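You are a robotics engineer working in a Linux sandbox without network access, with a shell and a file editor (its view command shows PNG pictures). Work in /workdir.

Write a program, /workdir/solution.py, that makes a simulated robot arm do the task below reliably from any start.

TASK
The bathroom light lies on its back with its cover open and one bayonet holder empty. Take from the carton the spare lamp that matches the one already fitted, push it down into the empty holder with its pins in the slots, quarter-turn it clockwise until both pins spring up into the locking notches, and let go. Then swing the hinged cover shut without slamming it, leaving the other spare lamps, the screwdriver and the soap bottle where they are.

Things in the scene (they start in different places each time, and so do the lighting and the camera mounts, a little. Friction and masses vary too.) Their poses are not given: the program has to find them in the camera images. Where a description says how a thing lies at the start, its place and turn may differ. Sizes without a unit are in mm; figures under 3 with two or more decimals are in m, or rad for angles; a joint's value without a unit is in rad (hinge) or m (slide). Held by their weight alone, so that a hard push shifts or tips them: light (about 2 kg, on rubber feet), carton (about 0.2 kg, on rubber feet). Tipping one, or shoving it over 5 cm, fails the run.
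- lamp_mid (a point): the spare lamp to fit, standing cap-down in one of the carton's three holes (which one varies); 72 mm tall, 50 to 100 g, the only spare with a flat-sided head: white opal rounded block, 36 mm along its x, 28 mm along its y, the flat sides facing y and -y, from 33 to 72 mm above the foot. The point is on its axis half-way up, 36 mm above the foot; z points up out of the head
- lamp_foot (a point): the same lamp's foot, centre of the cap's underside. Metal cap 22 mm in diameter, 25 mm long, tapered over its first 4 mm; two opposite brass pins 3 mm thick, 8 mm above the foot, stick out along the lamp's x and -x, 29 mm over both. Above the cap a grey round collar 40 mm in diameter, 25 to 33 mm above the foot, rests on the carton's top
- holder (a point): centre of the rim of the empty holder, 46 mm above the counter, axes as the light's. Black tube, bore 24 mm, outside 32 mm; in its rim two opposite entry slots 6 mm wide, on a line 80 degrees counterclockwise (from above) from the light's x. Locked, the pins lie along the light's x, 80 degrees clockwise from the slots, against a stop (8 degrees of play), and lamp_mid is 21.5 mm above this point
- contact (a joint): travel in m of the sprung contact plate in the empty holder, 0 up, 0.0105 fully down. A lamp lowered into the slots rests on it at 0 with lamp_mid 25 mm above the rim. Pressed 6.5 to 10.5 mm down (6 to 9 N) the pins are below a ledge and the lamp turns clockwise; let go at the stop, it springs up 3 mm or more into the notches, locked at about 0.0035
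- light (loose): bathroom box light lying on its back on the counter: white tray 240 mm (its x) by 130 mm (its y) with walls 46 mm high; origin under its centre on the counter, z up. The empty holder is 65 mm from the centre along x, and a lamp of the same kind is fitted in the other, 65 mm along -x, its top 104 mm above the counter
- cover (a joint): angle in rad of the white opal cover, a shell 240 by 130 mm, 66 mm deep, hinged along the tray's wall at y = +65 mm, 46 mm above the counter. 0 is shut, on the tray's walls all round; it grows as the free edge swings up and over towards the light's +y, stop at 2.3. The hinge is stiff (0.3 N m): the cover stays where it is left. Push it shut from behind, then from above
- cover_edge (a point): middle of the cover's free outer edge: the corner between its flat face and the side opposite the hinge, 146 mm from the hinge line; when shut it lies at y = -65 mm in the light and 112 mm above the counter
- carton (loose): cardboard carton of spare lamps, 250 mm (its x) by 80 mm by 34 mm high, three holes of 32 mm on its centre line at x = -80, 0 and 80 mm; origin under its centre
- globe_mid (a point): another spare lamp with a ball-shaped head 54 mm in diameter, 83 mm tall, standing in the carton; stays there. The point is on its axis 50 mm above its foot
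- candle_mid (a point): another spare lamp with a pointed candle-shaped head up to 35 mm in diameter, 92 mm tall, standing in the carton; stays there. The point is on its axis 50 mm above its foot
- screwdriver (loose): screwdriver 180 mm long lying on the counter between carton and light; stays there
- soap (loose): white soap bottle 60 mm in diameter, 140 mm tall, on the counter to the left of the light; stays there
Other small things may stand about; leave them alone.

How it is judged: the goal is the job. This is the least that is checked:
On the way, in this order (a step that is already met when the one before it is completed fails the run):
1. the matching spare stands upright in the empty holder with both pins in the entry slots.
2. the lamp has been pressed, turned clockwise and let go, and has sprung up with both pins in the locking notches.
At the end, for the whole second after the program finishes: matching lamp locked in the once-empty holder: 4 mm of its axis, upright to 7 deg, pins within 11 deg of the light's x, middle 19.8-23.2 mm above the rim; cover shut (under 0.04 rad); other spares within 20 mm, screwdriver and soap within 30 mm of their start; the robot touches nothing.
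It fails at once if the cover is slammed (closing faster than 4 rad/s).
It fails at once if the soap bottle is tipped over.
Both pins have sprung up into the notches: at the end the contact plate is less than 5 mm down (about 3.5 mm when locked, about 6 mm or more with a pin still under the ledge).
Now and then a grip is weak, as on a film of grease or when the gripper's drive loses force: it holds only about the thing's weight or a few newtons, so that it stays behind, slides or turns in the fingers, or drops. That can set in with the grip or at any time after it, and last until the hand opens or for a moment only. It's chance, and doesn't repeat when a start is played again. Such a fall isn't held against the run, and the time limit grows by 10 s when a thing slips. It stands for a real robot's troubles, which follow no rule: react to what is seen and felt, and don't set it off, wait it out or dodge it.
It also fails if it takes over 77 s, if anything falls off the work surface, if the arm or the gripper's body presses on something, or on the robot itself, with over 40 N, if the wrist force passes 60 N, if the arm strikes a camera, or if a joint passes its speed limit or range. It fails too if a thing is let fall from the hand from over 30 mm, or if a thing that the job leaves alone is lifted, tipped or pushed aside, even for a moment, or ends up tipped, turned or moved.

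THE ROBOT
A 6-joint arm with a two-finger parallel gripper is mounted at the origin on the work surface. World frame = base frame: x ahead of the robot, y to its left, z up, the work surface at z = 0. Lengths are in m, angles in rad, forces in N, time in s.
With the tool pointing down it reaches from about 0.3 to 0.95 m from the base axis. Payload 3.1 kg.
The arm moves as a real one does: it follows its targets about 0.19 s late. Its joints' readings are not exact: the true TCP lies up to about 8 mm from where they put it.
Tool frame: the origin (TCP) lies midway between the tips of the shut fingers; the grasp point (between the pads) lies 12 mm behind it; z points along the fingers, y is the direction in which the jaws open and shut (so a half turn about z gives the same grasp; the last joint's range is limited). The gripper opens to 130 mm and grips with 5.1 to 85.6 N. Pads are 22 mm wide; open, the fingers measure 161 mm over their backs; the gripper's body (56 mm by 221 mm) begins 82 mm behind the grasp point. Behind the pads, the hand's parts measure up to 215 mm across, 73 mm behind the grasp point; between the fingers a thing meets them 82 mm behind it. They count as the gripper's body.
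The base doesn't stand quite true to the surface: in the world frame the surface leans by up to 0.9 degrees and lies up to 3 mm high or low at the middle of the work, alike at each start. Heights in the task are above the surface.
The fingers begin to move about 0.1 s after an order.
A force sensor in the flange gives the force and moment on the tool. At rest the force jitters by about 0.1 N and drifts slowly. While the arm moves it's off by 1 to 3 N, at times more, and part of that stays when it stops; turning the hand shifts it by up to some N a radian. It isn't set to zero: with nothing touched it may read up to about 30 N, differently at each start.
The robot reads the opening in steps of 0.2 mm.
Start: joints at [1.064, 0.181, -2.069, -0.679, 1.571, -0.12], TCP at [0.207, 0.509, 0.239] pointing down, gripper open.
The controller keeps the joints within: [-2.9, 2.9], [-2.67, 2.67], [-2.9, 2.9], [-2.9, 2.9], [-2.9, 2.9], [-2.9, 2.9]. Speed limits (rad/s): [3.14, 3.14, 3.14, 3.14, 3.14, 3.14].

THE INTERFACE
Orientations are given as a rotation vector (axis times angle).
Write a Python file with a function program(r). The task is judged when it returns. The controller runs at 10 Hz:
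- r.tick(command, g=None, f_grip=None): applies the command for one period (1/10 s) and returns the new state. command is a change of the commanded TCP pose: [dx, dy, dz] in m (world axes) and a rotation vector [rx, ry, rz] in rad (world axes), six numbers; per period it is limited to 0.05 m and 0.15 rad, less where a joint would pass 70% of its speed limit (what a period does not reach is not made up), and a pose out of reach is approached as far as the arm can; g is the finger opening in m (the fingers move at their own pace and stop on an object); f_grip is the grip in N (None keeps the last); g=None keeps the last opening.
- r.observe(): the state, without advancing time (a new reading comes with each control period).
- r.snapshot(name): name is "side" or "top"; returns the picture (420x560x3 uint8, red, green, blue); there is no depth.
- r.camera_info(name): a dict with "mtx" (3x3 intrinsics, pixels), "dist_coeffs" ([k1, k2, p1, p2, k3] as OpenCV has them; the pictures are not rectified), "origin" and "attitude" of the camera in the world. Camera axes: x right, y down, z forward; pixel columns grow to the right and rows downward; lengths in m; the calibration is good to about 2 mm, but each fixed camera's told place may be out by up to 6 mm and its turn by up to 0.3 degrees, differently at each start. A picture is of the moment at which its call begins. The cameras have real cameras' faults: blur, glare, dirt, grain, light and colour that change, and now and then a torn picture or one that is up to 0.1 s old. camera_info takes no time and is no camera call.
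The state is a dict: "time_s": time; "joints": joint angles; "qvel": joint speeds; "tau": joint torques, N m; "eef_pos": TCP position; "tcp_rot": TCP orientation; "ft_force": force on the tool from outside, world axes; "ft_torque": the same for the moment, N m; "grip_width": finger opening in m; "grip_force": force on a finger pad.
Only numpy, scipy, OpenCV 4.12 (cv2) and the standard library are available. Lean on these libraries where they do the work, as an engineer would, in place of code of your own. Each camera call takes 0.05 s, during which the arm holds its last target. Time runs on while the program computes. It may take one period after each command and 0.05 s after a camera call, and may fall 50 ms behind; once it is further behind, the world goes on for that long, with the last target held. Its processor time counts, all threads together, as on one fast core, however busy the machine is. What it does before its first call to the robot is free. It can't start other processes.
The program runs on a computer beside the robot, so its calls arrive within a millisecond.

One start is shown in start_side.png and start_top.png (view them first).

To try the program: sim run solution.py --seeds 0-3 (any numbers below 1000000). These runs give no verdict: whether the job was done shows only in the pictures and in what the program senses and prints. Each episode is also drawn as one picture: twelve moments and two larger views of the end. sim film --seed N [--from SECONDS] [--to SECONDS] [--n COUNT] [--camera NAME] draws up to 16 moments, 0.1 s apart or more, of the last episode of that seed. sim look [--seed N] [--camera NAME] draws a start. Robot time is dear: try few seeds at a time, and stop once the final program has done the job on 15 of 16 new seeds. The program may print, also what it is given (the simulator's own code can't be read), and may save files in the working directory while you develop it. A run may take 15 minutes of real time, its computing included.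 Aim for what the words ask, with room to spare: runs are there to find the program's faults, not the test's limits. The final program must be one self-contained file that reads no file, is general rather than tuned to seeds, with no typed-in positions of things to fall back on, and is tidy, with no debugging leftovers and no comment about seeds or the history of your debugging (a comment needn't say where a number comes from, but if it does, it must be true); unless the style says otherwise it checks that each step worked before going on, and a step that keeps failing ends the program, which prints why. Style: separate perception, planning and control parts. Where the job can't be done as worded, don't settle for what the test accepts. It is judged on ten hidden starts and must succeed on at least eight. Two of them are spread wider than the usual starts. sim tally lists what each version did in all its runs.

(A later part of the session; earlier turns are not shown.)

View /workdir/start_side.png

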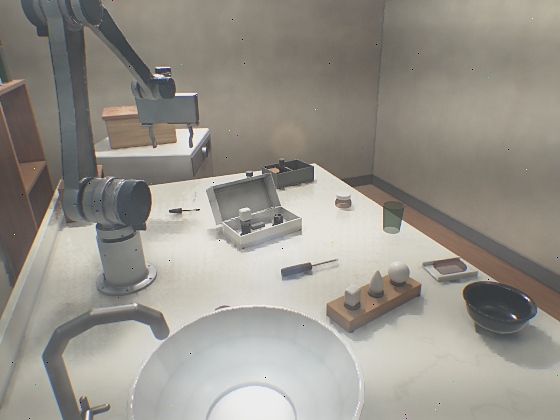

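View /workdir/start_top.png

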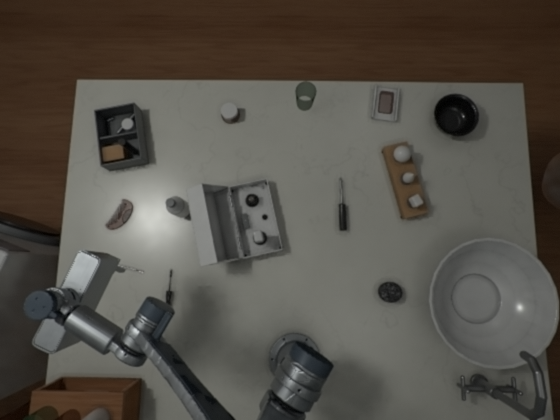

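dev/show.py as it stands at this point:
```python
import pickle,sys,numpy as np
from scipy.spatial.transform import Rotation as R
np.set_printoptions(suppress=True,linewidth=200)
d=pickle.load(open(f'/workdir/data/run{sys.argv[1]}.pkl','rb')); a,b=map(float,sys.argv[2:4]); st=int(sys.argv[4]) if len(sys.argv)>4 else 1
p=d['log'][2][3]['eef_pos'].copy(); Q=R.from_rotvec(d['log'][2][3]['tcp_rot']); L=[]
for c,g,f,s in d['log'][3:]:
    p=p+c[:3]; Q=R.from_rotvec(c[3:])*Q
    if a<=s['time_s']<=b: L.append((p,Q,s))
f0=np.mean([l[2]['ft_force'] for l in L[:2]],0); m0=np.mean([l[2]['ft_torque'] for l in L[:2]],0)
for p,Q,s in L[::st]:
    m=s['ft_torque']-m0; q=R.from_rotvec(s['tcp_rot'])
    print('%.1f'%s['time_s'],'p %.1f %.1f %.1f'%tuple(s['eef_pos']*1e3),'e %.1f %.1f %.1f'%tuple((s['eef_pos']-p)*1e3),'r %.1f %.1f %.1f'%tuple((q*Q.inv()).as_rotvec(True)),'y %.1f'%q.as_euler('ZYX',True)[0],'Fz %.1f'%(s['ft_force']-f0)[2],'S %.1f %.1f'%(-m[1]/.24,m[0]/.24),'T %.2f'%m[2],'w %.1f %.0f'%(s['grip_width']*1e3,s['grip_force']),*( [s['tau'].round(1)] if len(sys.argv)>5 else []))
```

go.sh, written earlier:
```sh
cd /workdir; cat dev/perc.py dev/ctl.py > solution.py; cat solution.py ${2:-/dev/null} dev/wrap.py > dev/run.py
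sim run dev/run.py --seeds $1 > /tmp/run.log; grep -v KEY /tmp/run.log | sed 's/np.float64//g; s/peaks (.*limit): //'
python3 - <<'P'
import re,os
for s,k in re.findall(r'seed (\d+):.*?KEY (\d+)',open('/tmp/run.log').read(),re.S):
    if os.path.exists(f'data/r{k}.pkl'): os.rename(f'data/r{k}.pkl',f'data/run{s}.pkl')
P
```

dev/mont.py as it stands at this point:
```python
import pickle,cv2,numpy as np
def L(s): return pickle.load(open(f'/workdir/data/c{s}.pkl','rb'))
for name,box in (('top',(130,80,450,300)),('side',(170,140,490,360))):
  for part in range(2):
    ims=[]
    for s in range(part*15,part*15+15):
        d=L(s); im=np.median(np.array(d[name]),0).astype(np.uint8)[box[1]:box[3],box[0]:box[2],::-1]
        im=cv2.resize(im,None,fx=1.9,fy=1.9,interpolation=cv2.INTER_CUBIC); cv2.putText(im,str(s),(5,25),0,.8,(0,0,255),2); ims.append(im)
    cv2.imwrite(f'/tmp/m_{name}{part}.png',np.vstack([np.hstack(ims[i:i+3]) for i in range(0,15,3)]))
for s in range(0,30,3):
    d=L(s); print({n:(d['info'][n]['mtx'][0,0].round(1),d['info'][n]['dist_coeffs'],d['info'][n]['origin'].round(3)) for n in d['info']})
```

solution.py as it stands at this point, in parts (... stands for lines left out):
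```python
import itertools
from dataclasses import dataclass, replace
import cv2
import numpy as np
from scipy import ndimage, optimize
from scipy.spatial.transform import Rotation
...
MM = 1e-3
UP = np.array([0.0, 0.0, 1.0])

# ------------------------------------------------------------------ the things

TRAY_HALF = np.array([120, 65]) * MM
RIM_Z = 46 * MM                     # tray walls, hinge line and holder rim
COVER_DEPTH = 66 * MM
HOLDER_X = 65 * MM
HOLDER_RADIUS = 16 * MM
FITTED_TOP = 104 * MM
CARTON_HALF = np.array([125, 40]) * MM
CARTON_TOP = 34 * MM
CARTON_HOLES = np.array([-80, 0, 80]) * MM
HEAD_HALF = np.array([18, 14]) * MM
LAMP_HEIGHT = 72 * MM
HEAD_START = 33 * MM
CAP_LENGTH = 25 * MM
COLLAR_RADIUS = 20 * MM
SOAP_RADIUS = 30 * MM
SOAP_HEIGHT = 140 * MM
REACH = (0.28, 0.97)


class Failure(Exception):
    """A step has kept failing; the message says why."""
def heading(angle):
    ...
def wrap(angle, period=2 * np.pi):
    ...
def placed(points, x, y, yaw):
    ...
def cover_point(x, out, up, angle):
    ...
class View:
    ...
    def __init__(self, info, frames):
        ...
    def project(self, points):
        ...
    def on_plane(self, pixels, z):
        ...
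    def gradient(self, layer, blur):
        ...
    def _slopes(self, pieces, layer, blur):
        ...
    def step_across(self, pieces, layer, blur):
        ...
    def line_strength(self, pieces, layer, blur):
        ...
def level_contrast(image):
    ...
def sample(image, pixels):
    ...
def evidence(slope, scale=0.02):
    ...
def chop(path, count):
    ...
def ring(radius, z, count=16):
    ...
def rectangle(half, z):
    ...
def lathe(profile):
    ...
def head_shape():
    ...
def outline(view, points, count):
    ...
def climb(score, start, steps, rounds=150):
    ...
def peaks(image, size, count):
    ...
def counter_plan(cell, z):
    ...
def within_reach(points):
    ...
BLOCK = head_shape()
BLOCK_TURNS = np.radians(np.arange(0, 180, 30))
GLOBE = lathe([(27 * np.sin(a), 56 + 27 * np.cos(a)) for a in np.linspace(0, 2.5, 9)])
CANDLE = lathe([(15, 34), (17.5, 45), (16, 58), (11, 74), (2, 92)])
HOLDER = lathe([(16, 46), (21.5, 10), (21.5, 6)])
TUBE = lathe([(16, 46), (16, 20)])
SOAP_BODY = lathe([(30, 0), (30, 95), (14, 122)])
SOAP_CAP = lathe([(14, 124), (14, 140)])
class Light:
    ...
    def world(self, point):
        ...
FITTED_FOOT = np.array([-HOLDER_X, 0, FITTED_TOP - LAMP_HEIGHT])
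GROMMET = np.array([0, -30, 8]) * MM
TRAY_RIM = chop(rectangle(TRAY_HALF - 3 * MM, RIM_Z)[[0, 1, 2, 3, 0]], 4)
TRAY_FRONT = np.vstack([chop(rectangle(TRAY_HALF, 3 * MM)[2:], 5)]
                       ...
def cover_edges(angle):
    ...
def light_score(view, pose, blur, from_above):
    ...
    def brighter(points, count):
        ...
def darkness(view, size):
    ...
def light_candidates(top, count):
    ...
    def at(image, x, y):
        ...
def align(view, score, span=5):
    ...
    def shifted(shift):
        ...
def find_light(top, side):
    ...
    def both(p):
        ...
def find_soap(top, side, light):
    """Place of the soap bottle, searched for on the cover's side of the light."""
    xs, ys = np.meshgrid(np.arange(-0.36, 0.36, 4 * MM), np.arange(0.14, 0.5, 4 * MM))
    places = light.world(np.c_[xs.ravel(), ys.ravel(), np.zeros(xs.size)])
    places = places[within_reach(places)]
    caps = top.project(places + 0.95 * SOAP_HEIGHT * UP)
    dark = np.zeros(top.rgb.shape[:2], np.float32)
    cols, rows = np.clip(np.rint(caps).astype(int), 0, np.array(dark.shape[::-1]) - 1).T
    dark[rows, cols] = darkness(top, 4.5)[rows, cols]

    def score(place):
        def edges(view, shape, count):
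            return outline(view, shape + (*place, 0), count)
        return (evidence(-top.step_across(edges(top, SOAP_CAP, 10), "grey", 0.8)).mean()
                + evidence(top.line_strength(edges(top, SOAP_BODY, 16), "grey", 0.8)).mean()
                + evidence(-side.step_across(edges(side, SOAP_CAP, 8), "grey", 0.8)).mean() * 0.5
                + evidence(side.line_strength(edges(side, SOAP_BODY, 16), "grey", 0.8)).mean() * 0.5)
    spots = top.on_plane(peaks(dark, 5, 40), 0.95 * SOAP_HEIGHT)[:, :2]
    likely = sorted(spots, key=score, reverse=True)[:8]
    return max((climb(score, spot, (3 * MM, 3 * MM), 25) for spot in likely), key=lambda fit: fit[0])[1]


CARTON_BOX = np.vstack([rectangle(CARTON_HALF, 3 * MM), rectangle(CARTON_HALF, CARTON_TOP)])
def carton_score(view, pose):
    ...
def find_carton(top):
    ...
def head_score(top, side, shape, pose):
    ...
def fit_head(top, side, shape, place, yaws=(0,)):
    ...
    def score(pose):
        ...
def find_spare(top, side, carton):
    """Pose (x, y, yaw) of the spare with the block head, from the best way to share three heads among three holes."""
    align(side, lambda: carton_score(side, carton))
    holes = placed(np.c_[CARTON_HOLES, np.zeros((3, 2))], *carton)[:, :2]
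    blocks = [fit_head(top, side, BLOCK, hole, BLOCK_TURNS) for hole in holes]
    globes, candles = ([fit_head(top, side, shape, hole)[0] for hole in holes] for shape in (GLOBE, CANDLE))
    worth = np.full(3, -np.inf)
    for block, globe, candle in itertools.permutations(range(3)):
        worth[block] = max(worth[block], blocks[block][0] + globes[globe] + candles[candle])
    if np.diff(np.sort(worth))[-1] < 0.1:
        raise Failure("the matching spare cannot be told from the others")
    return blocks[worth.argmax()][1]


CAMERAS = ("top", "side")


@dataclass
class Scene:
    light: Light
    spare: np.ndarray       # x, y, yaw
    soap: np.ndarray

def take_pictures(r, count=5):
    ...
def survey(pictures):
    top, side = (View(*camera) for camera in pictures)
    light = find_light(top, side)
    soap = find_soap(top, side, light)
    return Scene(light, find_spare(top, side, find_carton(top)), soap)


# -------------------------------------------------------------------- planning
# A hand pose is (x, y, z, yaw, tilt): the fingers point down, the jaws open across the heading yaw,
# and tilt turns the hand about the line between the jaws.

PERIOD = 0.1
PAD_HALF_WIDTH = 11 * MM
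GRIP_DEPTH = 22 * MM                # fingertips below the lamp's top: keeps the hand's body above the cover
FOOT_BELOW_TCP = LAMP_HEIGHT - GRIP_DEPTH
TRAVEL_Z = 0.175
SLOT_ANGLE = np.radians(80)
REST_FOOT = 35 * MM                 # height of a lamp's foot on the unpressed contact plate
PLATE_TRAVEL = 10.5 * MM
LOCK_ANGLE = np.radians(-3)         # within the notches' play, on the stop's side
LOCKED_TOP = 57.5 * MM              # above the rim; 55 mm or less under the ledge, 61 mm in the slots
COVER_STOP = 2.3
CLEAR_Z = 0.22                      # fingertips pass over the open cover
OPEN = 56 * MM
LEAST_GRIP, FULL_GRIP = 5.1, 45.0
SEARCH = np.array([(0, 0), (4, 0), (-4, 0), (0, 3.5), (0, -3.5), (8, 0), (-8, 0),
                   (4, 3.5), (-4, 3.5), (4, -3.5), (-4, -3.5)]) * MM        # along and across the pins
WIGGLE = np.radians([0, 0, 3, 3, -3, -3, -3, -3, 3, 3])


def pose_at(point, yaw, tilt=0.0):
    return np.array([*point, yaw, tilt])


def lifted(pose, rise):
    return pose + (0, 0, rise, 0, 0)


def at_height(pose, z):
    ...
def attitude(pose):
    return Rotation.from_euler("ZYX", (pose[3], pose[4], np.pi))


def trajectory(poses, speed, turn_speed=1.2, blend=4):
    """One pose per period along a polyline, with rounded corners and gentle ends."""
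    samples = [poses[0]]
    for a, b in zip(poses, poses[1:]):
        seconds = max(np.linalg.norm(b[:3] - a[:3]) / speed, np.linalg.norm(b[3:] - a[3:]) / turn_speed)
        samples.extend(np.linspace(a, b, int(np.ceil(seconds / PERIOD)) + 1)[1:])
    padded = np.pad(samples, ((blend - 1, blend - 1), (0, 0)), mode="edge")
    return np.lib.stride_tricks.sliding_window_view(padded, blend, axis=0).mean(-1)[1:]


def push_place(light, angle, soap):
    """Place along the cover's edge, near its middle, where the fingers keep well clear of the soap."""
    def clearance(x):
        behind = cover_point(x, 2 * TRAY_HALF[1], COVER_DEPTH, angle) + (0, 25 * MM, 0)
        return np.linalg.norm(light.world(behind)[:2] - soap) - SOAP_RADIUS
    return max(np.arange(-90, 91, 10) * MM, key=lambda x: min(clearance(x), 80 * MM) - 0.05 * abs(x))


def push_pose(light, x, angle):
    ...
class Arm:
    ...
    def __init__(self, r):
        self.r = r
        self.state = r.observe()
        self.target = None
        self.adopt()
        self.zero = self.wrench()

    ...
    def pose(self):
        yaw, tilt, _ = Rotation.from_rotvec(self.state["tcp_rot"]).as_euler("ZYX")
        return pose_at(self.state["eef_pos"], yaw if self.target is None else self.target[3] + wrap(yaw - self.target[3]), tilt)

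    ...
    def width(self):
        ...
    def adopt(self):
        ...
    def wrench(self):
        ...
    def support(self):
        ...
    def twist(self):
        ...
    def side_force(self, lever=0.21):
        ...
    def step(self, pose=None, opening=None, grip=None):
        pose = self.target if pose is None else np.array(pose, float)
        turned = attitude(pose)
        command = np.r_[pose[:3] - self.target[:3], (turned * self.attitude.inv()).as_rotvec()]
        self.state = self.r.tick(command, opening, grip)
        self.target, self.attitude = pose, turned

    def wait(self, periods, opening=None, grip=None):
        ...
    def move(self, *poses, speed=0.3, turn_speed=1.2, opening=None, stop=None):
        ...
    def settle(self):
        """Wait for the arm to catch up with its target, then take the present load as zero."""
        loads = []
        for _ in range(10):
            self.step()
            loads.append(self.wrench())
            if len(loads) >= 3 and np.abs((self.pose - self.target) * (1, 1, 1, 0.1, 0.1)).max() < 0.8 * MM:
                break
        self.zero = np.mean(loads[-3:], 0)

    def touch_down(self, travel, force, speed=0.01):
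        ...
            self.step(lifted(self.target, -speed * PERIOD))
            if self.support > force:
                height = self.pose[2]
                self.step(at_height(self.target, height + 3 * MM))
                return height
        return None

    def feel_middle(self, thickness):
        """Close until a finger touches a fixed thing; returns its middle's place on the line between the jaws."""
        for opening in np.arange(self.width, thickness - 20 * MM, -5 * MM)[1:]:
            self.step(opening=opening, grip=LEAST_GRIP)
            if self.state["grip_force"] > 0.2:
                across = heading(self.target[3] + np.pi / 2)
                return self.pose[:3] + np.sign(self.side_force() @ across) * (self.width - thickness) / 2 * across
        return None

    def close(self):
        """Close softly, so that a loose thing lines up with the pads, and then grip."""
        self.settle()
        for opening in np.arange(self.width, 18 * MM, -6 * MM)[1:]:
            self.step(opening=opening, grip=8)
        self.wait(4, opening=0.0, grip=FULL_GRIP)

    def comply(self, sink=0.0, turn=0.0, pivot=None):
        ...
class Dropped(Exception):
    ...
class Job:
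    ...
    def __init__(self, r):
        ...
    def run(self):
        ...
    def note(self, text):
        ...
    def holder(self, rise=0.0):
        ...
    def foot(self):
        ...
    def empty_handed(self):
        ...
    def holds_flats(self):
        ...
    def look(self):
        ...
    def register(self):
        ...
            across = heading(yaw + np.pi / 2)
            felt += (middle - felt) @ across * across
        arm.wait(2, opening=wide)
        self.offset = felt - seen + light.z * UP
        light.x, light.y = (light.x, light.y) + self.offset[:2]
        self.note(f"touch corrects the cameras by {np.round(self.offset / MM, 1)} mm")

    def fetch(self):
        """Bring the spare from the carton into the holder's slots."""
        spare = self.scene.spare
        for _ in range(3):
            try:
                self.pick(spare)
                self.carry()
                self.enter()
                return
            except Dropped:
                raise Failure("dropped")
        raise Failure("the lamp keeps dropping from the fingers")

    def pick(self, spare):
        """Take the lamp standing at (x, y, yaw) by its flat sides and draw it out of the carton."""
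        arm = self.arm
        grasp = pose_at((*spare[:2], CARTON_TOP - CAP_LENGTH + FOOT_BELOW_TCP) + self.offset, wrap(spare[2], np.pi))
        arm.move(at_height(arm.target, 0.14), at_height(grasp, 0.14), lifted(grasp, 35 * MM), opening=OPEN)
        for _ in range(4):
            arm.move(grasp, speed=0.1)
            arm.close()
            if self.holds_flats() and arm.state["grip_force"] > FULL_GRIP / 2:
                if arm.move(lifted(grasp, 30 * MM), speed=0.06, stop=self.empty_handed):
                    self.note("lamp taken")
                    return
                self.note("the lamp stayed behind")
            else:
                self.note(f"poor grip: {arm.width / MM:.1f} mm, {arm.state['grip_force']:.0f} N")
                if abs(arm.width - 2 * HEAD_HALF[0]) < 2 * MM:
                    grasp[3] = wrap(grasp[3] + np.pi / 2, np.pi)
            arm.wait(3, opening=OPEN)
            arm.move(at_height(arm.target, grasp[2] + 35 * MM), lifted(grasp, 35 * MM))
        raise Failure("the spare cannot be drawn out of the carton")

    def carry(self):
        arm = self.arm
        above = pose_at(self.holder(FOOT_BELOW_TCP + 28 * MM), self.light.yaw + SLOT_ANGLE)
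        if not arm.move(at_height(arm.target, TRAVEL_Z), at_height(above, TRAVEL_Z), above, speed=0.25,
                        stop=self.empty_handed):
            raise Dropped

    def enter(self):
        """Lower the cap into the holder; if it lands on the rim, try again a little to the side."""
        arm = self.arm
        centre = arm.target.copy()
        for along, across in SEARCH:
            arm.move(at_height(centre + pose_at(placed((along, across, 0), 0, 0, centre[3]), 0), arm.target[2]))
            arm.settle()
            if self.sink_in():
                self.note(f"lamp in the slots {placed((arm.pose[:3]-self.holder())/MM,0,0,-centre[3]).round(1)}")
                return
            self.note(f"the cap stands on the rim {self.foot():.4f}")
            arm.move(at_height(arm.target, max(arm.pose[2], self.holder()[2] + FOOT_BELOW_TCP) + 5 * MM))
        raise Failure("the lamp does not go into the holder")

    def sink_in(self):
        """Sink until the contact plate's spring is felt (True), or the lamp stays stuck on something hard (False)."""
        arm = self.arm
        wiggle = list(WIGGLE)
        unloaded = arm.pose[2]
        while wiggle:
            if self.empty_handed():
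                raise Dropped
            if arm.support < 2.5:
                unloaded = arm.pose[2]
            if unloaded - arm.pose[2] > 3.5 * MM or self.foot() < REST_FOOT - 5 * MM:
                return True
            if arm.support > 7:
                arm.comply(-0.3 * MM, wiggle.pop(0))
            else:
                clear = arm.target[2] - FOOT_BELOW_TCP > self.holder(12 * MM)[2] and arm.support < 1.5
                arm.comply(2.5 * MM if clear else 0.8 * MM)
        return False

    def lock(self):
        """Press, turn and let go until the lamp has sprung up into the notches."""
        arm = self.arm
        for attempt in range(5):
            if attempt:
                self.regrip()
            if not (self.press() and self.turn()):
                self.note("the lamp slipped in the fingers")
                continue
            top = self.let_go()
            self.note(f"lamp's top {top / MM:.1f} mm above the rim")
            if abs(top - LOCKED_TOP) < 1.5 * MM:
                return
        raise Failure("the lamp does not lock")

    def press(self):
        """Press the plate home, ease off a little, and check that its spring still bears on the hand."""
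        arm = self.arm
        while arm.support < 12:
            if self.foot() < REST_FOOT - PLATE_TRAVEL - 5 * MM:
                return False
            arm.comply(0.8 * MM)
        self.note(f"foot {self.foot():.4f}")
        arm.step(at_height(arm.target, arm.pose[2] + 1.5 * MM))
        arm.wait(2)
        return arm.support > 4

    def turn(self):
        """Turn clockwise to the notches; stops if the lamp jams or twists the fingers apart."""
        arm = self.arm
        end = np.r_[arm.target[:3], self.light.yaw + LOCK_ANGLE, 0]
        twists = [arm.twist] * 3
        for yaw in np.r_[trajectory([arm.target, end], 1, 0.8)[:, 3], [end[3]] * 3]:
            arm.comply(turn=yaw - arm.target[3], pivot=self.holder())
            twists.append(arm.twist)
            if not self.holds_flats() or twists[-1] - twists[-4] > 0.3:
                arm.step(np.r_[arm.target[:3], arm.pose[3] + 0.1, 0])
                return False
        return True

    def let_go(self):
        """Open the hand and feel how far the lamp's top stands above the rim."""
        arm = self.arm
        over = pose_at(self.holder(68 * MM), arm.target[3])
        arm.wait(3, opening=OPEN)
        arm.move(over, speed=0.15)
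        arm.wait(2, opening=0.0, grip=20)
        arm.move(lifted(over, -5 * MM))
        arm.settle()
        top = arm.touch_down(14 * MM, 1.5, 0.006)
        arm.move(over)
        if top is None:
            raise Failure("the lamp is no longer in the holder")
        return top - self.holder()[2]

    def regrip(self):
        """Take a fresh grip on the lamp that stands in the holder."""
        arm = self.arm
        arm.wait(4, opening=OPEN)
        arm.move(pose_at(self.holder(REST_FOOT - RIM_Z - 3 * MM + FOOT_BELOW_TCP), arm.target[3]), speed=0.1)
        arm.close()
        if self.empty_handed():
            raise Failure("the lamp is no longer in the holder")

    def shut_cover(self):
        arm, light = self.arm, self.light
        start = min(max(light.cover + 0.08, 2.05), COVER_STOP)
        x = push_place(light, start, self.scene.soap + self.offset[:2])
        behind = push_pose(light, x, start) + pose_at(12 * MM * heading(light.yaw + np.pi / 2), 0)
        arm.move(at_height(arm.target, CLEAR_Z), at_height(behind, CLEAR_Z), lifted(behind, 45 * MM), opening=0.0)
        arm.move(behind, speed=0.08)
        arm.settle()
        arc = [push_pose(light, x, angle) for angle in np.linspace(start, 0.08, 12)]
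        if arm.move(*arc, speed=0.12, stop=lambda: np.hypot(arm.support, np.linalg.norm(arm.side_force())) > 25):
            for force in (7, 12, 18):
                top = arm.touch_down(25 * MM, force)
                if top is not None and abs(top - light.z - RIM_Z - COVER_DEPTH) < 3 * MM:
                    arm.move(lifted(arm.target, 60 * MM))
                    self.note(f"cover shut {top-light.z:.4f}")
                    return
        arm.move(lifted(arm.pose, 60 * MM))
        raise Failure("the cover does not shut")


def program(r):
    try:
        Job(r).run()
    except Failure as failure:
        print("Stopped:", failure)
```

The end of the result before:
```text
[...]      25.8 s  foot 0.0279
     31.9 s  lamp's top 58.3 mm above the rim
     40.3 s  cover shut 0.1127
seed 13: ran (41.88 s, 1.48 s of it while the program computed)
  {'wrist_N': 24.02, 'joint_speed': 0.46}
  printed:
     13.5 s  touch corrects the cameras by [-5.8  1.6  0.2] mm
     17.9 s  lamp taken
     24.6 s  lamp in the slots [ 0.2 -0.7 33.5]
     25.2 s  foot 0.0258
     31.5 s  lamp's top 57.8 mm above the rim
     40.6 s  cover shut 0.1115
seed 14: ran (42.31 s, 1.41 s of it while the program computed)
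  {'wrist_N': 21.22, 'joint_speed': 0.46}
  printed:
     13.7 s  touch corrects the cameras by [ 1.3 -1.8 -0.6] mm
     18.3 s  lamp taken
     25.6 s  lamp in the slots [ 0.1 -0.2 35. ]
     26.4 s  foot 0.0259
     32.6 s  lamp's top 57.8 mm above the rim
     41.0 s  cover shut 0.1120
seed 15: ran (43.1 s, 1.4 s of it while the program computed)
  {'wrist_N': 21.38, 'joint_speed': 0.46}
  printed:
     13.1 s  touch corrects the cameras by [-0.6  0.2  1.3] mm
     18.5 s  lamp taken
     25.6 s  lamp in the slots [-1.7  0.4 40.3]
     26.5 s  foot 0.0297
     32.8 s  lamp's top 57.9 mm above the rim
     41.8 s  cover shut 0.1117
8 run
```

```bash
cd /workdir; python3 dev/show.py 9 21.8 28 2 | cut -d' ' -f1,5,14-; echo; python3 dev/show.py 10 22.4 25 2;echo;  python3 dev/show.py 10 25.8 28 2; cat > dev/gf.py <<'E'
import pickle,sys,numpy as np
for s in sys.argv[1:]:
    L=pickle.load(open(f'/workdir/data/run{s}.pkl','rb'))['log']; g=f=None; o=[]; n=0
    for c,gg,ff,st in L:
        g=g if gg is None else gg; f=f if ff is None else ff
        n=n+1 if (g==0 and f==45) else 0
        if n>3: o.append((st['time_s'],st['grip_force'],st['grip_width']*1e3))
    o=np.array(o); o=o[o[:,2]>5]; print(s,'gf',o[:,1].min().round(1),o[:,1].max().round(1),'w',o[:,2].min().round(1),o[:,2].max().round(1),'low at',o[o[:,1]<40,0][[0,-1]] if (o[:,1]<40).any() else '')
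E
python3 dev/gf.py $(seq 1 15)
```

```text
21.9 112.3 y 87.8 Fz -0.3 S 0.0 0.0 T -0.00 w 27.9 25
22.1 108.1 y 87.8 Fz -0.1 S -0.1 -0.1 T -0.00 w 27.9 25
22.3 106.1 y 87.8 Fz 0.6 S -0.1 -0.1 T -0.01 w 27.9 25
22.5 104.5 y 87.8 Fz 0.3 S -0.1 -0.0 T -0.00 w 27.9 25
22.7 102.8 y 87.8 Fz 0.3 S -0.1 -0.0 T 0.01 w 27.9 25
22.9 101.2 y 87.8 Fz 0.6 S -0.0 -0.1 T 0.00 w 27.9 25
23.1 99.6 y 87.8 Fz 0.5 S -0.0 -0.1 T -0.02 w 27.9 25
23.3 98.3 y 87.8 Fz 0.8 S 0.8 -0.2 T -0.03 w 27.9 25
23.5 96.6 y 87.8 Fz 0.6 S 1.3 -0.3 T 0.01 w 27.9 25
23.7 95.0 y 87.8 Fz 0.7 S 1.5 -0.3 T -0.01 w 27.9 25
23.9 93.3 y 87.8 Fz 0.8 S 1.6 -0.4 T 0.00 w 27.9 25
24.1 91.6 y 87.8 Fz 1.0 S 1.2 -0.5 T -0.00 w 27.9 25
24.3 90.2 y 87.8 Fz 2.5 S 0.3 -0.4 T -0.01 w 27.9 25
24.5 88.7 y 87.8 Fz 3.3 S -0.2 -0.4 T 0.01 w 27.9 25
24.7 87.0 y 87.8 Fz 3.8 S -0.0 -0.3 T -0.01 w 27.9 25
24.9 85.3 y 87.8 Fz 3.3 S 0.1 -0.3 T -0.01 w 27.9 25
25.1 83.7 y 87.8 Fz 3.4 S 0.3 -0.1 T -0.01 w 27.9 25
25.3 82.1 y 87.8 Fz 3.5 S 0.5 -0.1 T -0.01 w 27.9 25
25.5 80.5 y 87.8 Fz 4.3 S -0.1 -0.1 T -0.00 w 27.7 45
25.7 79.0 y 87.8 Fz 5.4 S -0.8 -0.1 T -0.00 w 27.7 45
25.9 77.5 y 87.8 Fz 6.1 S -1.2 -0.1 T -0.02 w 27.7 45
26.1 76.1 y 87.8 Fz 7.2 S -1.6 -0.2 T -0.01 w 27.7 45
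26.3 74.7 y 87.8 Fz 7.9 S -2.0 -0.2 T 0.00 w 27.7 45
26.5 73.9 y 87.8 Fz 11.1 S -2.4 -0.2 T -0.00 w 27.7 45
26.7 73.8 y 87.8 Fz 14.6 S -3.4 -0.3 T -0.02 w 27.7 45
26.9 74.2 y 87.8 Fz 8.3 S 1.7 -0.1 T -0.01 w 27.7 45
27.1 74.4 y 87.2 Fz 8.5 S 1.1 -0.1 T 0.01 w 27.7 45
27.3 74.2 y 83.4 Fz 8.7 S -0.1 -0.1 T 0.01 w 27.7 45
27.5 74.1 y 76.0 Fz 8.7 S -0.2 -0.2 T 0.04 w 27.7 45
27.7 74.1 y 67.5 Fz 8.4 S -0.3 -0.2 T 0.07 w 27.7 45
27.9 74.1 y 58.8 Fz 7.8 S -0.2 -0.3 T 0.08 w 27.7 45

22.4 p 697.3 52.5 118.9 e 0.0 0.0 4.4 r 0.0 0.0 -0.0 y 69.7 Fz 0.1 S -0.0 -0.0 T -0.00 w 27.7 45
22.6 p 697.3 52.5 113.9 e 0.0 -0.0 4.5 r 0.0 0.0 -0.0 y 69.7 Fz -0.3 S -0.0 -0.1 T -0.00 w 27.7 45
22.8 p 697.2 52.5 109.0 e -0.0 0.0 2.8 r 0.0 0.0 -0.0 y 69.7 Fz -0.2 S -0.0 -0.0 T -0.02 w 27.7 45
23.0 p 697.3 52.5 106.2 e 0.0 0.0 1.6 r 0.0 0.0 -0.0 y 69.7 Fz 0.1 S -0.0 -0.1 T -0.02 w 27.7 45
23.2 p 697.3 52.5 104.5 e 0.1 0.0 1.5 r 0.0 -0.0 -0.0 y 69.7 Fz -0.0 S 0.0 0.0 T -0.01 w 27.7 45
23.4 p 697.3 52.5 102.8 e 0.0 0.0 1.5 r 0.0 -0.0 -0.0 y 69.7 Fz 0.2 S 0.0 -0.0 T -0.01 w 27.7 45
23.6 p 697.8 52.5 101.9 e 0.5 -0.0 2.2 r -0.0 -0.1 -0.0 y 69.7 Fz 3.6 S -0.9 0.1 T 0.00 w 27.7 45
23.8 p 698.7 52.4 101.7 e 1.5 -0.0 3.5 r -0.0 -0.3 -0.0 y 69.7 Fz 8.7 S -1.9 0.2 T 0.00 w 27.7 45
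24.0 p 699.3 52.4 101.7 e 2.4 -0.1 2.9 r -0.0 -0.4 -0.0 y 69.7 Fz 10.9 S -2.0 0.1 T 0.01 w 27.7 45
24.2 p 699.4 52.3 101.7 e 2.6 -0.2 2.4 r -0.0 -0.5 -4.5 y 71.2 Fz 9.4 S 0.7 0.0 T 0.00 w 27.7 45
24.4 p 699.4 52.2 101.7 e 2.5 -0.3 1.8 r -0.1 -0.5 3.2 y 72.9 Fz 9.7 S 1.1 0.1 T 0.01 w 27.7 45
24.6 p 699.3 52.5 101.7 e 2.5 -0.1 1.1 r -0.0 -0.4 5.3 y 69.0 Fz 11.2 S -0.7 0.7 T -0.01 w 27.7 45
24.8 p 699.3 52.5 101.8 e 2.5 -0.1 0.6 r 0.0 -0.4 -3.4 y 66.3 Fz 9.6 S 0.6 0.3 T -0.05 w 27.7 45

25.8 p 698.4 55.9 107.1 e -0.3 -0.3 0.3 r -0.0 -0.0 0.0 y 69.7 Fz 0.0 S -0.0 -0.0 T 0.00 w 27.7 45
26.0 p 698.7 56.1 107.3 e 0.0 -0.1 1.4 r -0.0 -0.0 0.0 y 69.7 Fz 0.4 S -0.0 -0.0 T 0.01 w 27.7 45
26.2 p 698.6 56.2 106.9 e -0.1 -0.0 2.5 r -0.0 -0.0 -0.0 y 69.7 Fz 0.3 S 0.0 -0.0 T 0.03 w 27.7 45
26.4 p 699.1 56.2 105.1 e 0.5 -0.0 2.4 r -0.0 -0.0 -0.0 y 69.7 Fz 0.6 S -0.0 -0.1 T 0.01 w 27.7 45
26.6 p 699.8 56.1 103.7 e 1.1 -0.1 2.5 r -0.0 -0.1 -0.0 y 69.7 Fz 0.4 S 0.1 -0.1 T 0.00 w 27.7 45
26.8 p 699.7 56.1 102.1 e 1.0 -0.0 2.6 r -0.0 -0.1 -0.0 y 69.7 Fz 4.0 S -0.9 -0.1 T 0.01 w 27.7 45
27.0 p 700.4 56.1 102.0 e 1.9 -0.0 2.9 r -0.0 -0.3 0.1 y 69.8 Fz 9.6 S -2.0 0.0 T -0.01 w 27.7 45
27.2 p 700.6 56.1 102.0 e 2.2 -0.1 2.3 r -0.0 -0.4 -2.7 y 70.0 Fz 10.1 S -1.5 -0.1 T -0.01 w 27.7 45
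27.4 p 700.6 56.1 102.0 e 2.4 -0.1 1.7 r -0.0 -0.4 0.4 y 73.2 Fz 7.8 S 0.8 -0.0 T 0.01 w 27.7 45
27.6 p 700.6 56.2 102.0 e 2.3 -0.0 1.1 r -0.0 -0.4 5.1 y 71.8 Fz 8.9 S -0.4 0.2 T 0.10 w 27.7 45
27.8 p 700.6 56.2 102.0 e 2.3 -0.0 0.5 r -0.0 -0.4 0.1 y 66.9 Fz 9.8 S -0.3 0.2 T -0.01 w 27.7 45
1 gf 44.7 44.8 w 27.7 27.7 low at 
2 gf 44.5 45.1 w 27.7 27.9 low at 
3 gf 44.9 45.0 w 27.7 27.7 low at 
4 gf 44.0 44.1 w 28.1 28.1 low at 
5 gf 44.9 45.1 w 27.7 27.7 low at 
6 gf 44.4 44.6 w 27.9 27.9 low at 
7 gf 43.9 44.1 w 28.1 28.1 low at 
8 gf 44.5 44.7 w 27.9 27.9 low at 
9 gf 25.3 45.0 w 27.7 27.9 low at [17.075 25.275]
10 gf 44.9 45.0 w 27.7 27.7 low at 
11 gf 44.9 45.1 w 27.7 27.7 low at 
12 gf 44.6 44.6 w 27.9 27.9 low at 
13 gf 44.9 45.0 w 27.7 27.7 low at 
14 gf 43.5 43.7 w 28.3 28.3 low at 
15 gf 45.0 45.0 w 27.7 27.7 low at
```

```bash
cd /workdir; python3 - <<'E'
s=open('dev/perc.py').read()
s=s.replace('''"""Place of the soap bottle, searched for on the cover's side of the light."""
    xs, ys = np.meshgrid(np.arange(-0.36, 0.36, 4 * MM), np.arange(0.14, 0.5, 4 * MM))
    places = light.world(np.c_[xs.ravel(), ys.ravel(), np.zeros(xs.size)])
    places = places[within_reach(places)]
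''','''"""Place of the soap bottle if it stands close behind the open cover, else None."""
    xs, ys = np.meshgrid(np.arange(-0.2, 0.2, 2 * MM), np.arange(0.18, 0.36, 2 * MM))
    places = light.world(np.c_[xs.ravel(), ys.ravel(), np.zeros(xs.size)])
''')
s=s.replace("    return max((climb(score, spot, (3 * MM, 3 * MM), 25) for spot in likely), key=lambda fit: fit[0])[1]",
"""    best, place = max((climb(score, spot, (3 * MM, 3 * MM), 25) for spot in likely), key=lambda fit: fit[0])
    return place if best > 2.2 else None""")
s=s.replace("peaks(dark, 5, 40)","peaks(dark, 5, 25)").replace("reverse=True)[:8]","reverse=True)[:6]")
s=s.replace("HOLDER_RADIUS = 16 * MM\n","").replace("COLLAR_RADIUS = 20 * MM\n","")
s='''"""Fit the matching spare lamp in a bathroom light and shut its cover.

Perception fits edge models of the light, the carton, the lamps and the soap bottle to both cameras.
Planning turns those poses into hand poses and paths.
Control ties the cameras to the arm by touch, and then does each step under force feedback and checks it.
"""
'''+s
open('dev/perc.py','w').write(s)

s=open('dev/ctl.py').read()
def rep(a,b):
    global s
    assert s.count(a)==1,(a,s.count(a)); s=s.replace(a,b)
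rep("    soap: np.ndarray\n","    soap: np.ndarray | None\n")
rep('''keep well clear of the soap."""
''','''keep well clear of the soap."""
    if soap is None:
        return 0.0

''')
rep("LOCKED_TOP = 57.5 * MM              # above the rim; 55 mm or less under the ledge, 61 mm in the slots",
    "LOCKED_TOP = (56.3 * MM, 59.5 * MM)  # over the rim: 57.5 locked, 55 or less under the ledge, 61 in the slots")
rep("LEAST_GRIP, FULL_GRIP = 5.1, 45.0","LEAST_GRIP, FULL_GRIP, MOST_GRIP = 5.1, 45.0, 85.0\nWEAK_GRIP = 0.8 * FULL_GRIP")
rep("(0, 0), (4, 0), (-4, 0), (0, 3.5), (0, -3.5), (8, 0), (-8, 0),","(0, 0), (-4, 0), (4, 0), (0, 3.5), (0, -3.5), (-8, 0), (8, 0),")
rep('''        self.target = None
        self.adopt()
''','''        self.target = self.attitude = None
        self.gripping = False
        self.adopt()
''')
rep('''        return pose_at(self.state["eef_pos"], yaw if self.target is None else self.target[3] + wrap(yaw - self.target[3]), tilt)
''','''        return pose_at(self.state["eef_pos"], yaw)
''')
rep('''        yaw, tilt, _ = Rotation.from_rotvec(self.state["tcp_rot"]).as_euler("ZYX")
''','''        yaw = Rotation.from_rotvec(self.state["tcp_rot"]).as_euler("ZYX")[0]
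''')
rep('''# A hand pose is (x, y, z, yaw, tilt): the fingers point down, the jaws open across the heading yaw,
# and tilt turns the hand about the line between the jaws.''','''# A hand pose is (x, y, z, yaw): the fingers point down and the jaws open across the heading yaw.''')
rep('''def pose_at(point, yaw, tilt=0.0):
    return np.array([*point, yaw, tilt])''','''def pose_at(point, yaw):
    return np.array([*point[:3], yaw])''')
rep("(0, 0, rise, 0, 0)","(0, 0, rise, 0)")
rep("(pose[3], pose[4], np.pi)","(pose[3], 0, np.pi)")
rep("np.linalg.norm(b[3:] - a[3:])","abs(b[3] - a[3])")
rep("(1, 1, 1, 0.1, 0.1)","(1, 1, 1, 0.1)")
rep('''        pose = self.target if pose is None else np.array(pose, float)
        turned = attitude(pose)
''','''        """One period towards a pose. A grip that is felt to weaken is tightened."""
        if opening is not None:
            self.gripping = False
        if self.gripping and self.state["grip_force"] < WEAK_GRIP:
            grip = MOST_GRIP
        change = np.zeros(4) if pose is None else pose - self.target
        pose = self.target + change / max(1, np.linalg.norm(change[:3]) / 0.049, abs(change[3]) / 0.149)
        turned = attitude(pose)
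''')
rep('''        self.wait(4, opening=0.0, grip=FULL_GRIP)
''','''        self.wait(4, opening=0.0, grip=FULL_GRIP)
        self.gripping = True
''')
rep('''    def feel_middle''','''    def feel_top(self, start, travel):
        """With shut fingers, feel lightly for a thing's top under a pose; returns its height or None."""
        self.move(lifted(start, 5 * MM), speed=0.15)
        self.wait(2, opening=0.0, grip=20)
        self.move(start)
        self.settle()
        top = self.touch_down(travel, 1.5, 0.006)
        self.move(lifted(start, 5 * MM))
        return top

    def feel_middle''')
a=s.index("    def fetch"); b=s.index("def program")
s=s[:a]+'''    def fetch(self):
        """Bring the spare from the carton into the holder's slots."""
        grasp = grasp_pose(self.scene.spare, self.offset)
        steps = [lambda: self.pick(grasp), self.carry, self.enter]
        first = 0
        for _ in range(3):
            try:
                for step in steps[first:]:
                    step()
                return
            except Dropped:
                self.note("the lamp has left the fingers")
                first = 2 if self.find_dropped(grasp) == "holder" else 0
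        raise Failure("the lamp keeps dropping from the fingers")

    def pick(self, grasp):
        """Take the lamp by its flat sides and draw it out of the carton."""
        arm = self.arm
        arm.move(at_height(arm.target, 0.14), at_height(grasp, 0.14), lifted(grasp, 35 * MM), opening=OPEN)
        for _ in range(4):
            arm.move(grasp, speed=0.1)
            arm.close()
            if self.holds_flats() and arm.state["grip_force"] > WEAK_GRIP:
                if arm.move(lifted(grasp, 30 * MM), speed=0.06, stop=self.empty_handed):
                    self.note("lamp taken")
                    return
                self.note("the lamp stayed behind")
            else:
                self.note(f"poor grip: {arm.width / MM:.1f} mm, {arm.state['grip_force']:.0f} N")
                if abs(arm.width - 2 * HEAD_HALF[0]) < 2 * MM:
                    grasp = pose_at(grasp, wrap(grasp[3] + np.pi / 2, np.pi))
            arm.wait(3, opening=OPEN)
            arm.move(at_height(arm.target, grasp[2] + 35 * MM), lifted(grasp, 35 * MM))
        raise Failure("the spare cannot be drawn out of the carton")

    def carry(self):
        arm = self.arm
        above = pose_at(self.holder(FOOT_BELOW_TCP + 28 * MM), self.light.yaw + SLOT_ANGLE)
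        if not arm.move(at_height(arm.target, TRAVEL_Z), at_height(above, TRAVEL_Z), above, speed=0.25,
                        stop=self.empty_handed):
            raise Dropped

    def find_dropped(self, grasp):
        """Feel whether the lamp fell upright into the carton or the holder; in the holder it is gripped again."""
        arm = self.arm
        arm.wait(3, opening=0.0)
        if np.linalg.norm(arm.pose[:2] - self.holder()[:2]) < 40 * MM:
            top = arm.feel_top(pose_at(self.holder(76 * MM), self.light.yaw + SLOT_ANGLE), 20 * MM)
            if top is not None:
                self.regrip(top)
                return "holder"
        elif np.linalg.norm(arm.pose[:2] - grasp[:2]) < 60 * MM:
            if arm.feel_top(lifted(grasp, GRIP_DEPTH + 14 * MM), 24 * MM) is not None:
                return "carton"
        raise Failure("the lamp has fallen over, and the program cannot stand it up again")

    def enter(self):
        """Lower the cap into the holder; if it lands on the rim, try again a little to the side."""
        arm = self.arm
        centre = pose_at(self.holder(), self.light.yaw + SLOT_ANGLE)
        for along, across in SEARCH:
            arm.move(at_height(centre + pose_at(placed((along, across, 0), 0, 0, centre[3]), 0), arm.target[2]))
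            arm.settle()
            if self.sink_in():
                self.note("lamp in the slots")
                return
            self.note("the cap stands on the rim")
            arm.move(at_height(arm.target, max(arm.pose[2], centre[2] + FOOT_BELOW_TCP) + 5 * MM))
        raise Failure("the lamp does not go into the holder")

    def sink_in(self):
        """Sink until the contact plate's spring is felt (True), or the lamp stays stuck on something hard (False)."""
        arm = self.arm
        wiggle = list(WIGGLE)
        unloaded = arm.pose[2]
        for _ in range(80):
            if self.empty_handed():
                raise Dropped
            if arm.support < 2.5:
                unloaded = arm.pose[2]
            if unloaded - arm.pose[2] > 3.5 * MM or self.foot() < REST_FOOT - 5 * MM:
                return True
            if arm.support < 7:
                clear = arm.target[2] - FOOT_BELOW_TCP > self.holder(12 * MM)[2] and arm.support < 1.5
                arm.comply(2.5 * MM if clear else 0.8 * MM)
            elif wiggle:
                arm.comply(-0.3 * MM, wiggle.pop(0))
            else:
                break
        return False

    def lock(self):
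        """Press, turn and let go until the lamp has sprung up into the notches."""
        for attempt in range(5):
            if attempt:
                self.regrip(self.holder(REST_FOOT + LAMP_HEIGHT - RIM_Z - 1 * MM)[2])
            if not (self.press() and self.turn()):
                self.note("the lamp slipped in the fingers")
            elif self.let_go():
                return
        raise Failure("the lamp does not lock")

    def press(self):
        """Press the plate home, ease off a little, and check that its spring still bears on the hand."""
        arm = self.arm
        for _ in range(40):
            if self.foot() < REST_FOOT - PLATE_TRAVEL - 5 * MM:
                break
            if arm.support > 12:
                arm.step(at_height(arm.target, arm.pose[2] + 1.5 * MM))
                arm.wait(2)
                return arm.support > 4
            arm.comply(0.8 * MM)
        return False

    def turn(self):
        """Turn clockwise to the notches; stops if the lamp jams or twists the fingers apart."""
        arm = self.arm
        end = pose_at(arm.target, self.light.yaw + LOCK_ANGLE)
        twists = [arm.twist] * 3
        for yaw in np.r_[trajectory([arm.target, end], 1, 0.8)[:, 3], [end[3]] * 3]:
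            arm.comply(turn=yaw - arm.target[3], pivot=self.holder())
            twists.append(arm.twist)
            if not self.holds_flats() or twists[-1] - twists[-4] > 0.3:
                back = pose_at(arm.target, min(arm.pose[3] + 0.15, self.light.yaw + SLOT_ANGLE))
                arm.step(back)
                arm.move(back)
                return False
        return True

    def let_go(self):
        """Open the hand, and tell by the height of the lamp's top whether it has sprung up."""
        arm = self.arm
        arm.wait(3, opening=OPEN)
        top = arm.feel_top(pose_at(self.holder(63 * MM), arm.target[3]), 14 * MM)
        if top is None:
            raise Failure("the lamp is no longer in the holder")
        top -= self.holder()[2]
        locked = LOCKED_TOP[0] < top < LOCKED_TOP[1]
        self.note(f"lamp {'locked' if locked else 'not locked'}: its top is {top / MM:.1f} mm above the rim")
        return locked

    def regrip(self, top):
        """Take a fresh grip on the lamp that stands in the holder with its top at the given height."""
        arm = self.arm
        arm.wait(4, opening=OPEN)
        arm.move(pose_at((*self.holder()[:2], top - GRIP_DEPTH), arm.target[3]), speed=0.1)
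        arm.close()
        if self.empty_handed():
            raise Failure("the lamp is no longer in the holder")

    def shut_cover(self):
        """Push the cover along its arc, then press it down and check its height."""
        arm, light = self.arm, self.light
        start = min(max(light.cover + 0.08, 2.05), COVER_STOP)
        x = push_place(self.scene.light, start, self.scene.soap)
        behind = push_pose(light, x, start) + pose_at(12 * MM * heading(light.yaw + np.pi / 2), 0)
        arm.move(at_height(arm.target, CLEAR_Z), at_height(behind, CLEAR_Z), lifted(behind, 45 * MM))
        arm.move(behind, speed=0.08)
        arm.settle()
        arc = [push_pose(light, x, angle) for angle in np.linspace(start, 0.08, 12)]
        shut = False
        if arm.move(*arc, speed=0.12, stop=lambda: np.hypot(arm.support, np.linalg.norm(arm.side_force())) > 25):
            for force in (7, 12, 18):
                top = arm.touch_down(25 * MM, force)
                shut = top is not None and abs(top - light.z - RIM_Z - COVER_DEPTH) < 2.5 * MM
                if shut or top is None:
                    break
        arm.move(lifted(arm.pose, 60 * MM))
        if not shut:
            raise Failure("the cover does not shut")
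        self.note(f"cover shut: its face is {(top - light.z) / MM:.1f} mm above the counter")


'''+s[b:]
rep('''def push_place''','''def grasp_pose(spare, offset):
    """Hand pose that takes the spare, seen at (x, y, yaw), by its flat sides."""
    return pose_at((*spare[:2], CARTON_TOP - CAP_LENGTH + FOOT_BELOW_TCP) + offset, wrap(spare[2], np.pi))


def push_place''')
open('dev/ctl.py','w').write(s)
E
cat dev/perc.py dev/ctl.py > solution.py
cat > dev/t3.py <<'E'
import sys,pickle; sys.path.insert(0,'/workdir')
from solution import *
for s in range(30):
    d=pickle.load(open(f'/workdir/data/c{s}.pkl','rb')); sc=survey([(d['info'][n],d[n]) for n in CAMERAS]); l=sc.light
    loc=None if sc.soap is None else ((np.r_[sc.soap,0]-l.world([0,0,0]))@np.array([heading(l.yaw),heading(l.yaw+np.pi/2)]).T).round(2)
    print(s,loc,round(push_place(l,min(max(l.cover+.08,2.05),2.3),sc.soap),2),end=' | ')
E
OMP_NUM_THREADS=1 python3 dev/t3.py
cat > dev/inject.py <<'E'

_inner = program
class _Fault:
    """Loosens the fingers (0.5 mm gap) until the program opens the hand."""
    def __init__(s,r,mode): s.r=r; s.mode=mode; s.g=None; s.f=None; s.n=0; s.on=False; s.done=False; s.st=r.observe(); s.t=0
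    def observe(s): return s.r.observe()
    def camera_info(s,n): return s.r.camera_info(n)
    def snapshot(s,n): return s.r.snapshot(n)
    def tick(s,c,g=None,f=None):
        s.g=s.g if g is None else g; s.f=s.f if f is None else f; st=s.st; p=st['eef_pos']
        s.n=s.n+1 if s.g==0 and s.f>=45 and st['grip_width']>.02 else 0
        if s.mode and not s.on and s.n>5:
            m=s.mode[0]; s.t=s.t+1 if (c[5]<-.03 and p[2]<.09) else 0
            if (m=='lift' or m=='press' and s.n>40 and p[2]<.087 or m=='turn' and s.t==6 or m=='hover' and s.n>40 and p[2]<.112
                    or m=='above' and p[2]>.092 and s.n<30):
                s.on=True; s.z=p[2]; s.k=0; print('   INJECT',m,round(st['time_s'],1))
        g=s.g
        if s.on:
            m=s.mode[0]; s.k+=1
            if s.g>.04 or m=='lift' and p[2]>s.z+.021 or m in('hover','above') and s.k>3: s.on=False; s.mode=s.mode[1:]
            else: g=.0290
        s.st=dict(s.r.tick(c,g,s.f))
        return s.st
def program(r):
    k=int(r.camera_info('top')['origin'][0]*1e7)%1000000
    _inner(_Fault(r,{954578:['lift','press','turn'],985541:['above','hover']}[k]))
E
bash dev/go.sh 13-14 dev/inject.py
```

```text
0 [-0.09  0.25] 0.02 | 1 [-0.11  0.34] 0.0 | 2 [-0.07  0.24] 0.04 | 3 [-0.08  0.37] 0.0 | 4 [0.05 0.19] -0.06 | 5 [-0.18  0.28] 0.0 | 6 [0.01 0.3 ] -0.08 | 7 [-0.13  0.24] 0.0 | 8 [-0.07  0.26] 0.03 | 9 [-0.16  0.31] 0.0 | 10 None 0.0 | 11 None 0.0 | 12 [-0.02  0.35] 0.0 | 13 [-0.09  0.26] 0.01 | 14 [0.04 0.37] 0.0 | 15 [0.   0.26] -0.09 | 16 [-0.16  0.28] 0.0 | 17 [-0.16  0.21] 0.0 | 18 None 0.0 | 19 [-0.    0.25] 0.09 | 20 [0.01 0.28] -0.08 | 21 [-0.2   0.32] 0.0 | 22 [-0.12  0.27] 0.0 | 23 [-0.19  0.29] 0.0 | 24 [0.06 0.32] 0.0 | 25 [0.03 0.25] -0.08 | 26 None 0.0 | 27 [0.02 0.27] -0.08 | 28 [-0.19  0.22] 0.0 | 29 [-0.07  0.3 ] 0.01 | seed 13: ran (26.55 s, 1.35 s of it while the program computed)
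  {'wrist_N': 14.8, 'joint_speed': 0.46}
  printed:
     13.2 s  touch corrects the cameras by [-5.8  1.6  0.2] mm
     17.8 s  lamp taken
       INJECT above 18.1
     18.6 s  the lamp has left the fingers
    Stopped: the lamp has fallen over, and the program cannot stand it up again
seed 14: ran (55.42 s, 1.32 s of it while the program computed)
  {'wrist_N': 20.88, 'joint_speed': 0.46}
  printed:
     13.5 s  touch corrects the cameras by [ 1.3 -1.8 -0.6] mm
       INJECT lift 17.4
     18.2 s  lamp taken
     18.3 s  the lamp has left the fingers
     26.9 s  lamp taken
       INJECT press 33.4
     34.3 s  lamp in the slots
     35.7 s  the lamp slipped in the fingers
       INJECT turn 40.5
     45.8 s  lamp locked: its top is 57.8 mm above the rim
     54.1 s  cover shut: its face is 112.0 mm above the counter
seed 13 drawn, picture: /workdir/pics/film_48_13.png
seed 14 drawn, picture: /workdir/pics/film_48_14.png
2 run
```

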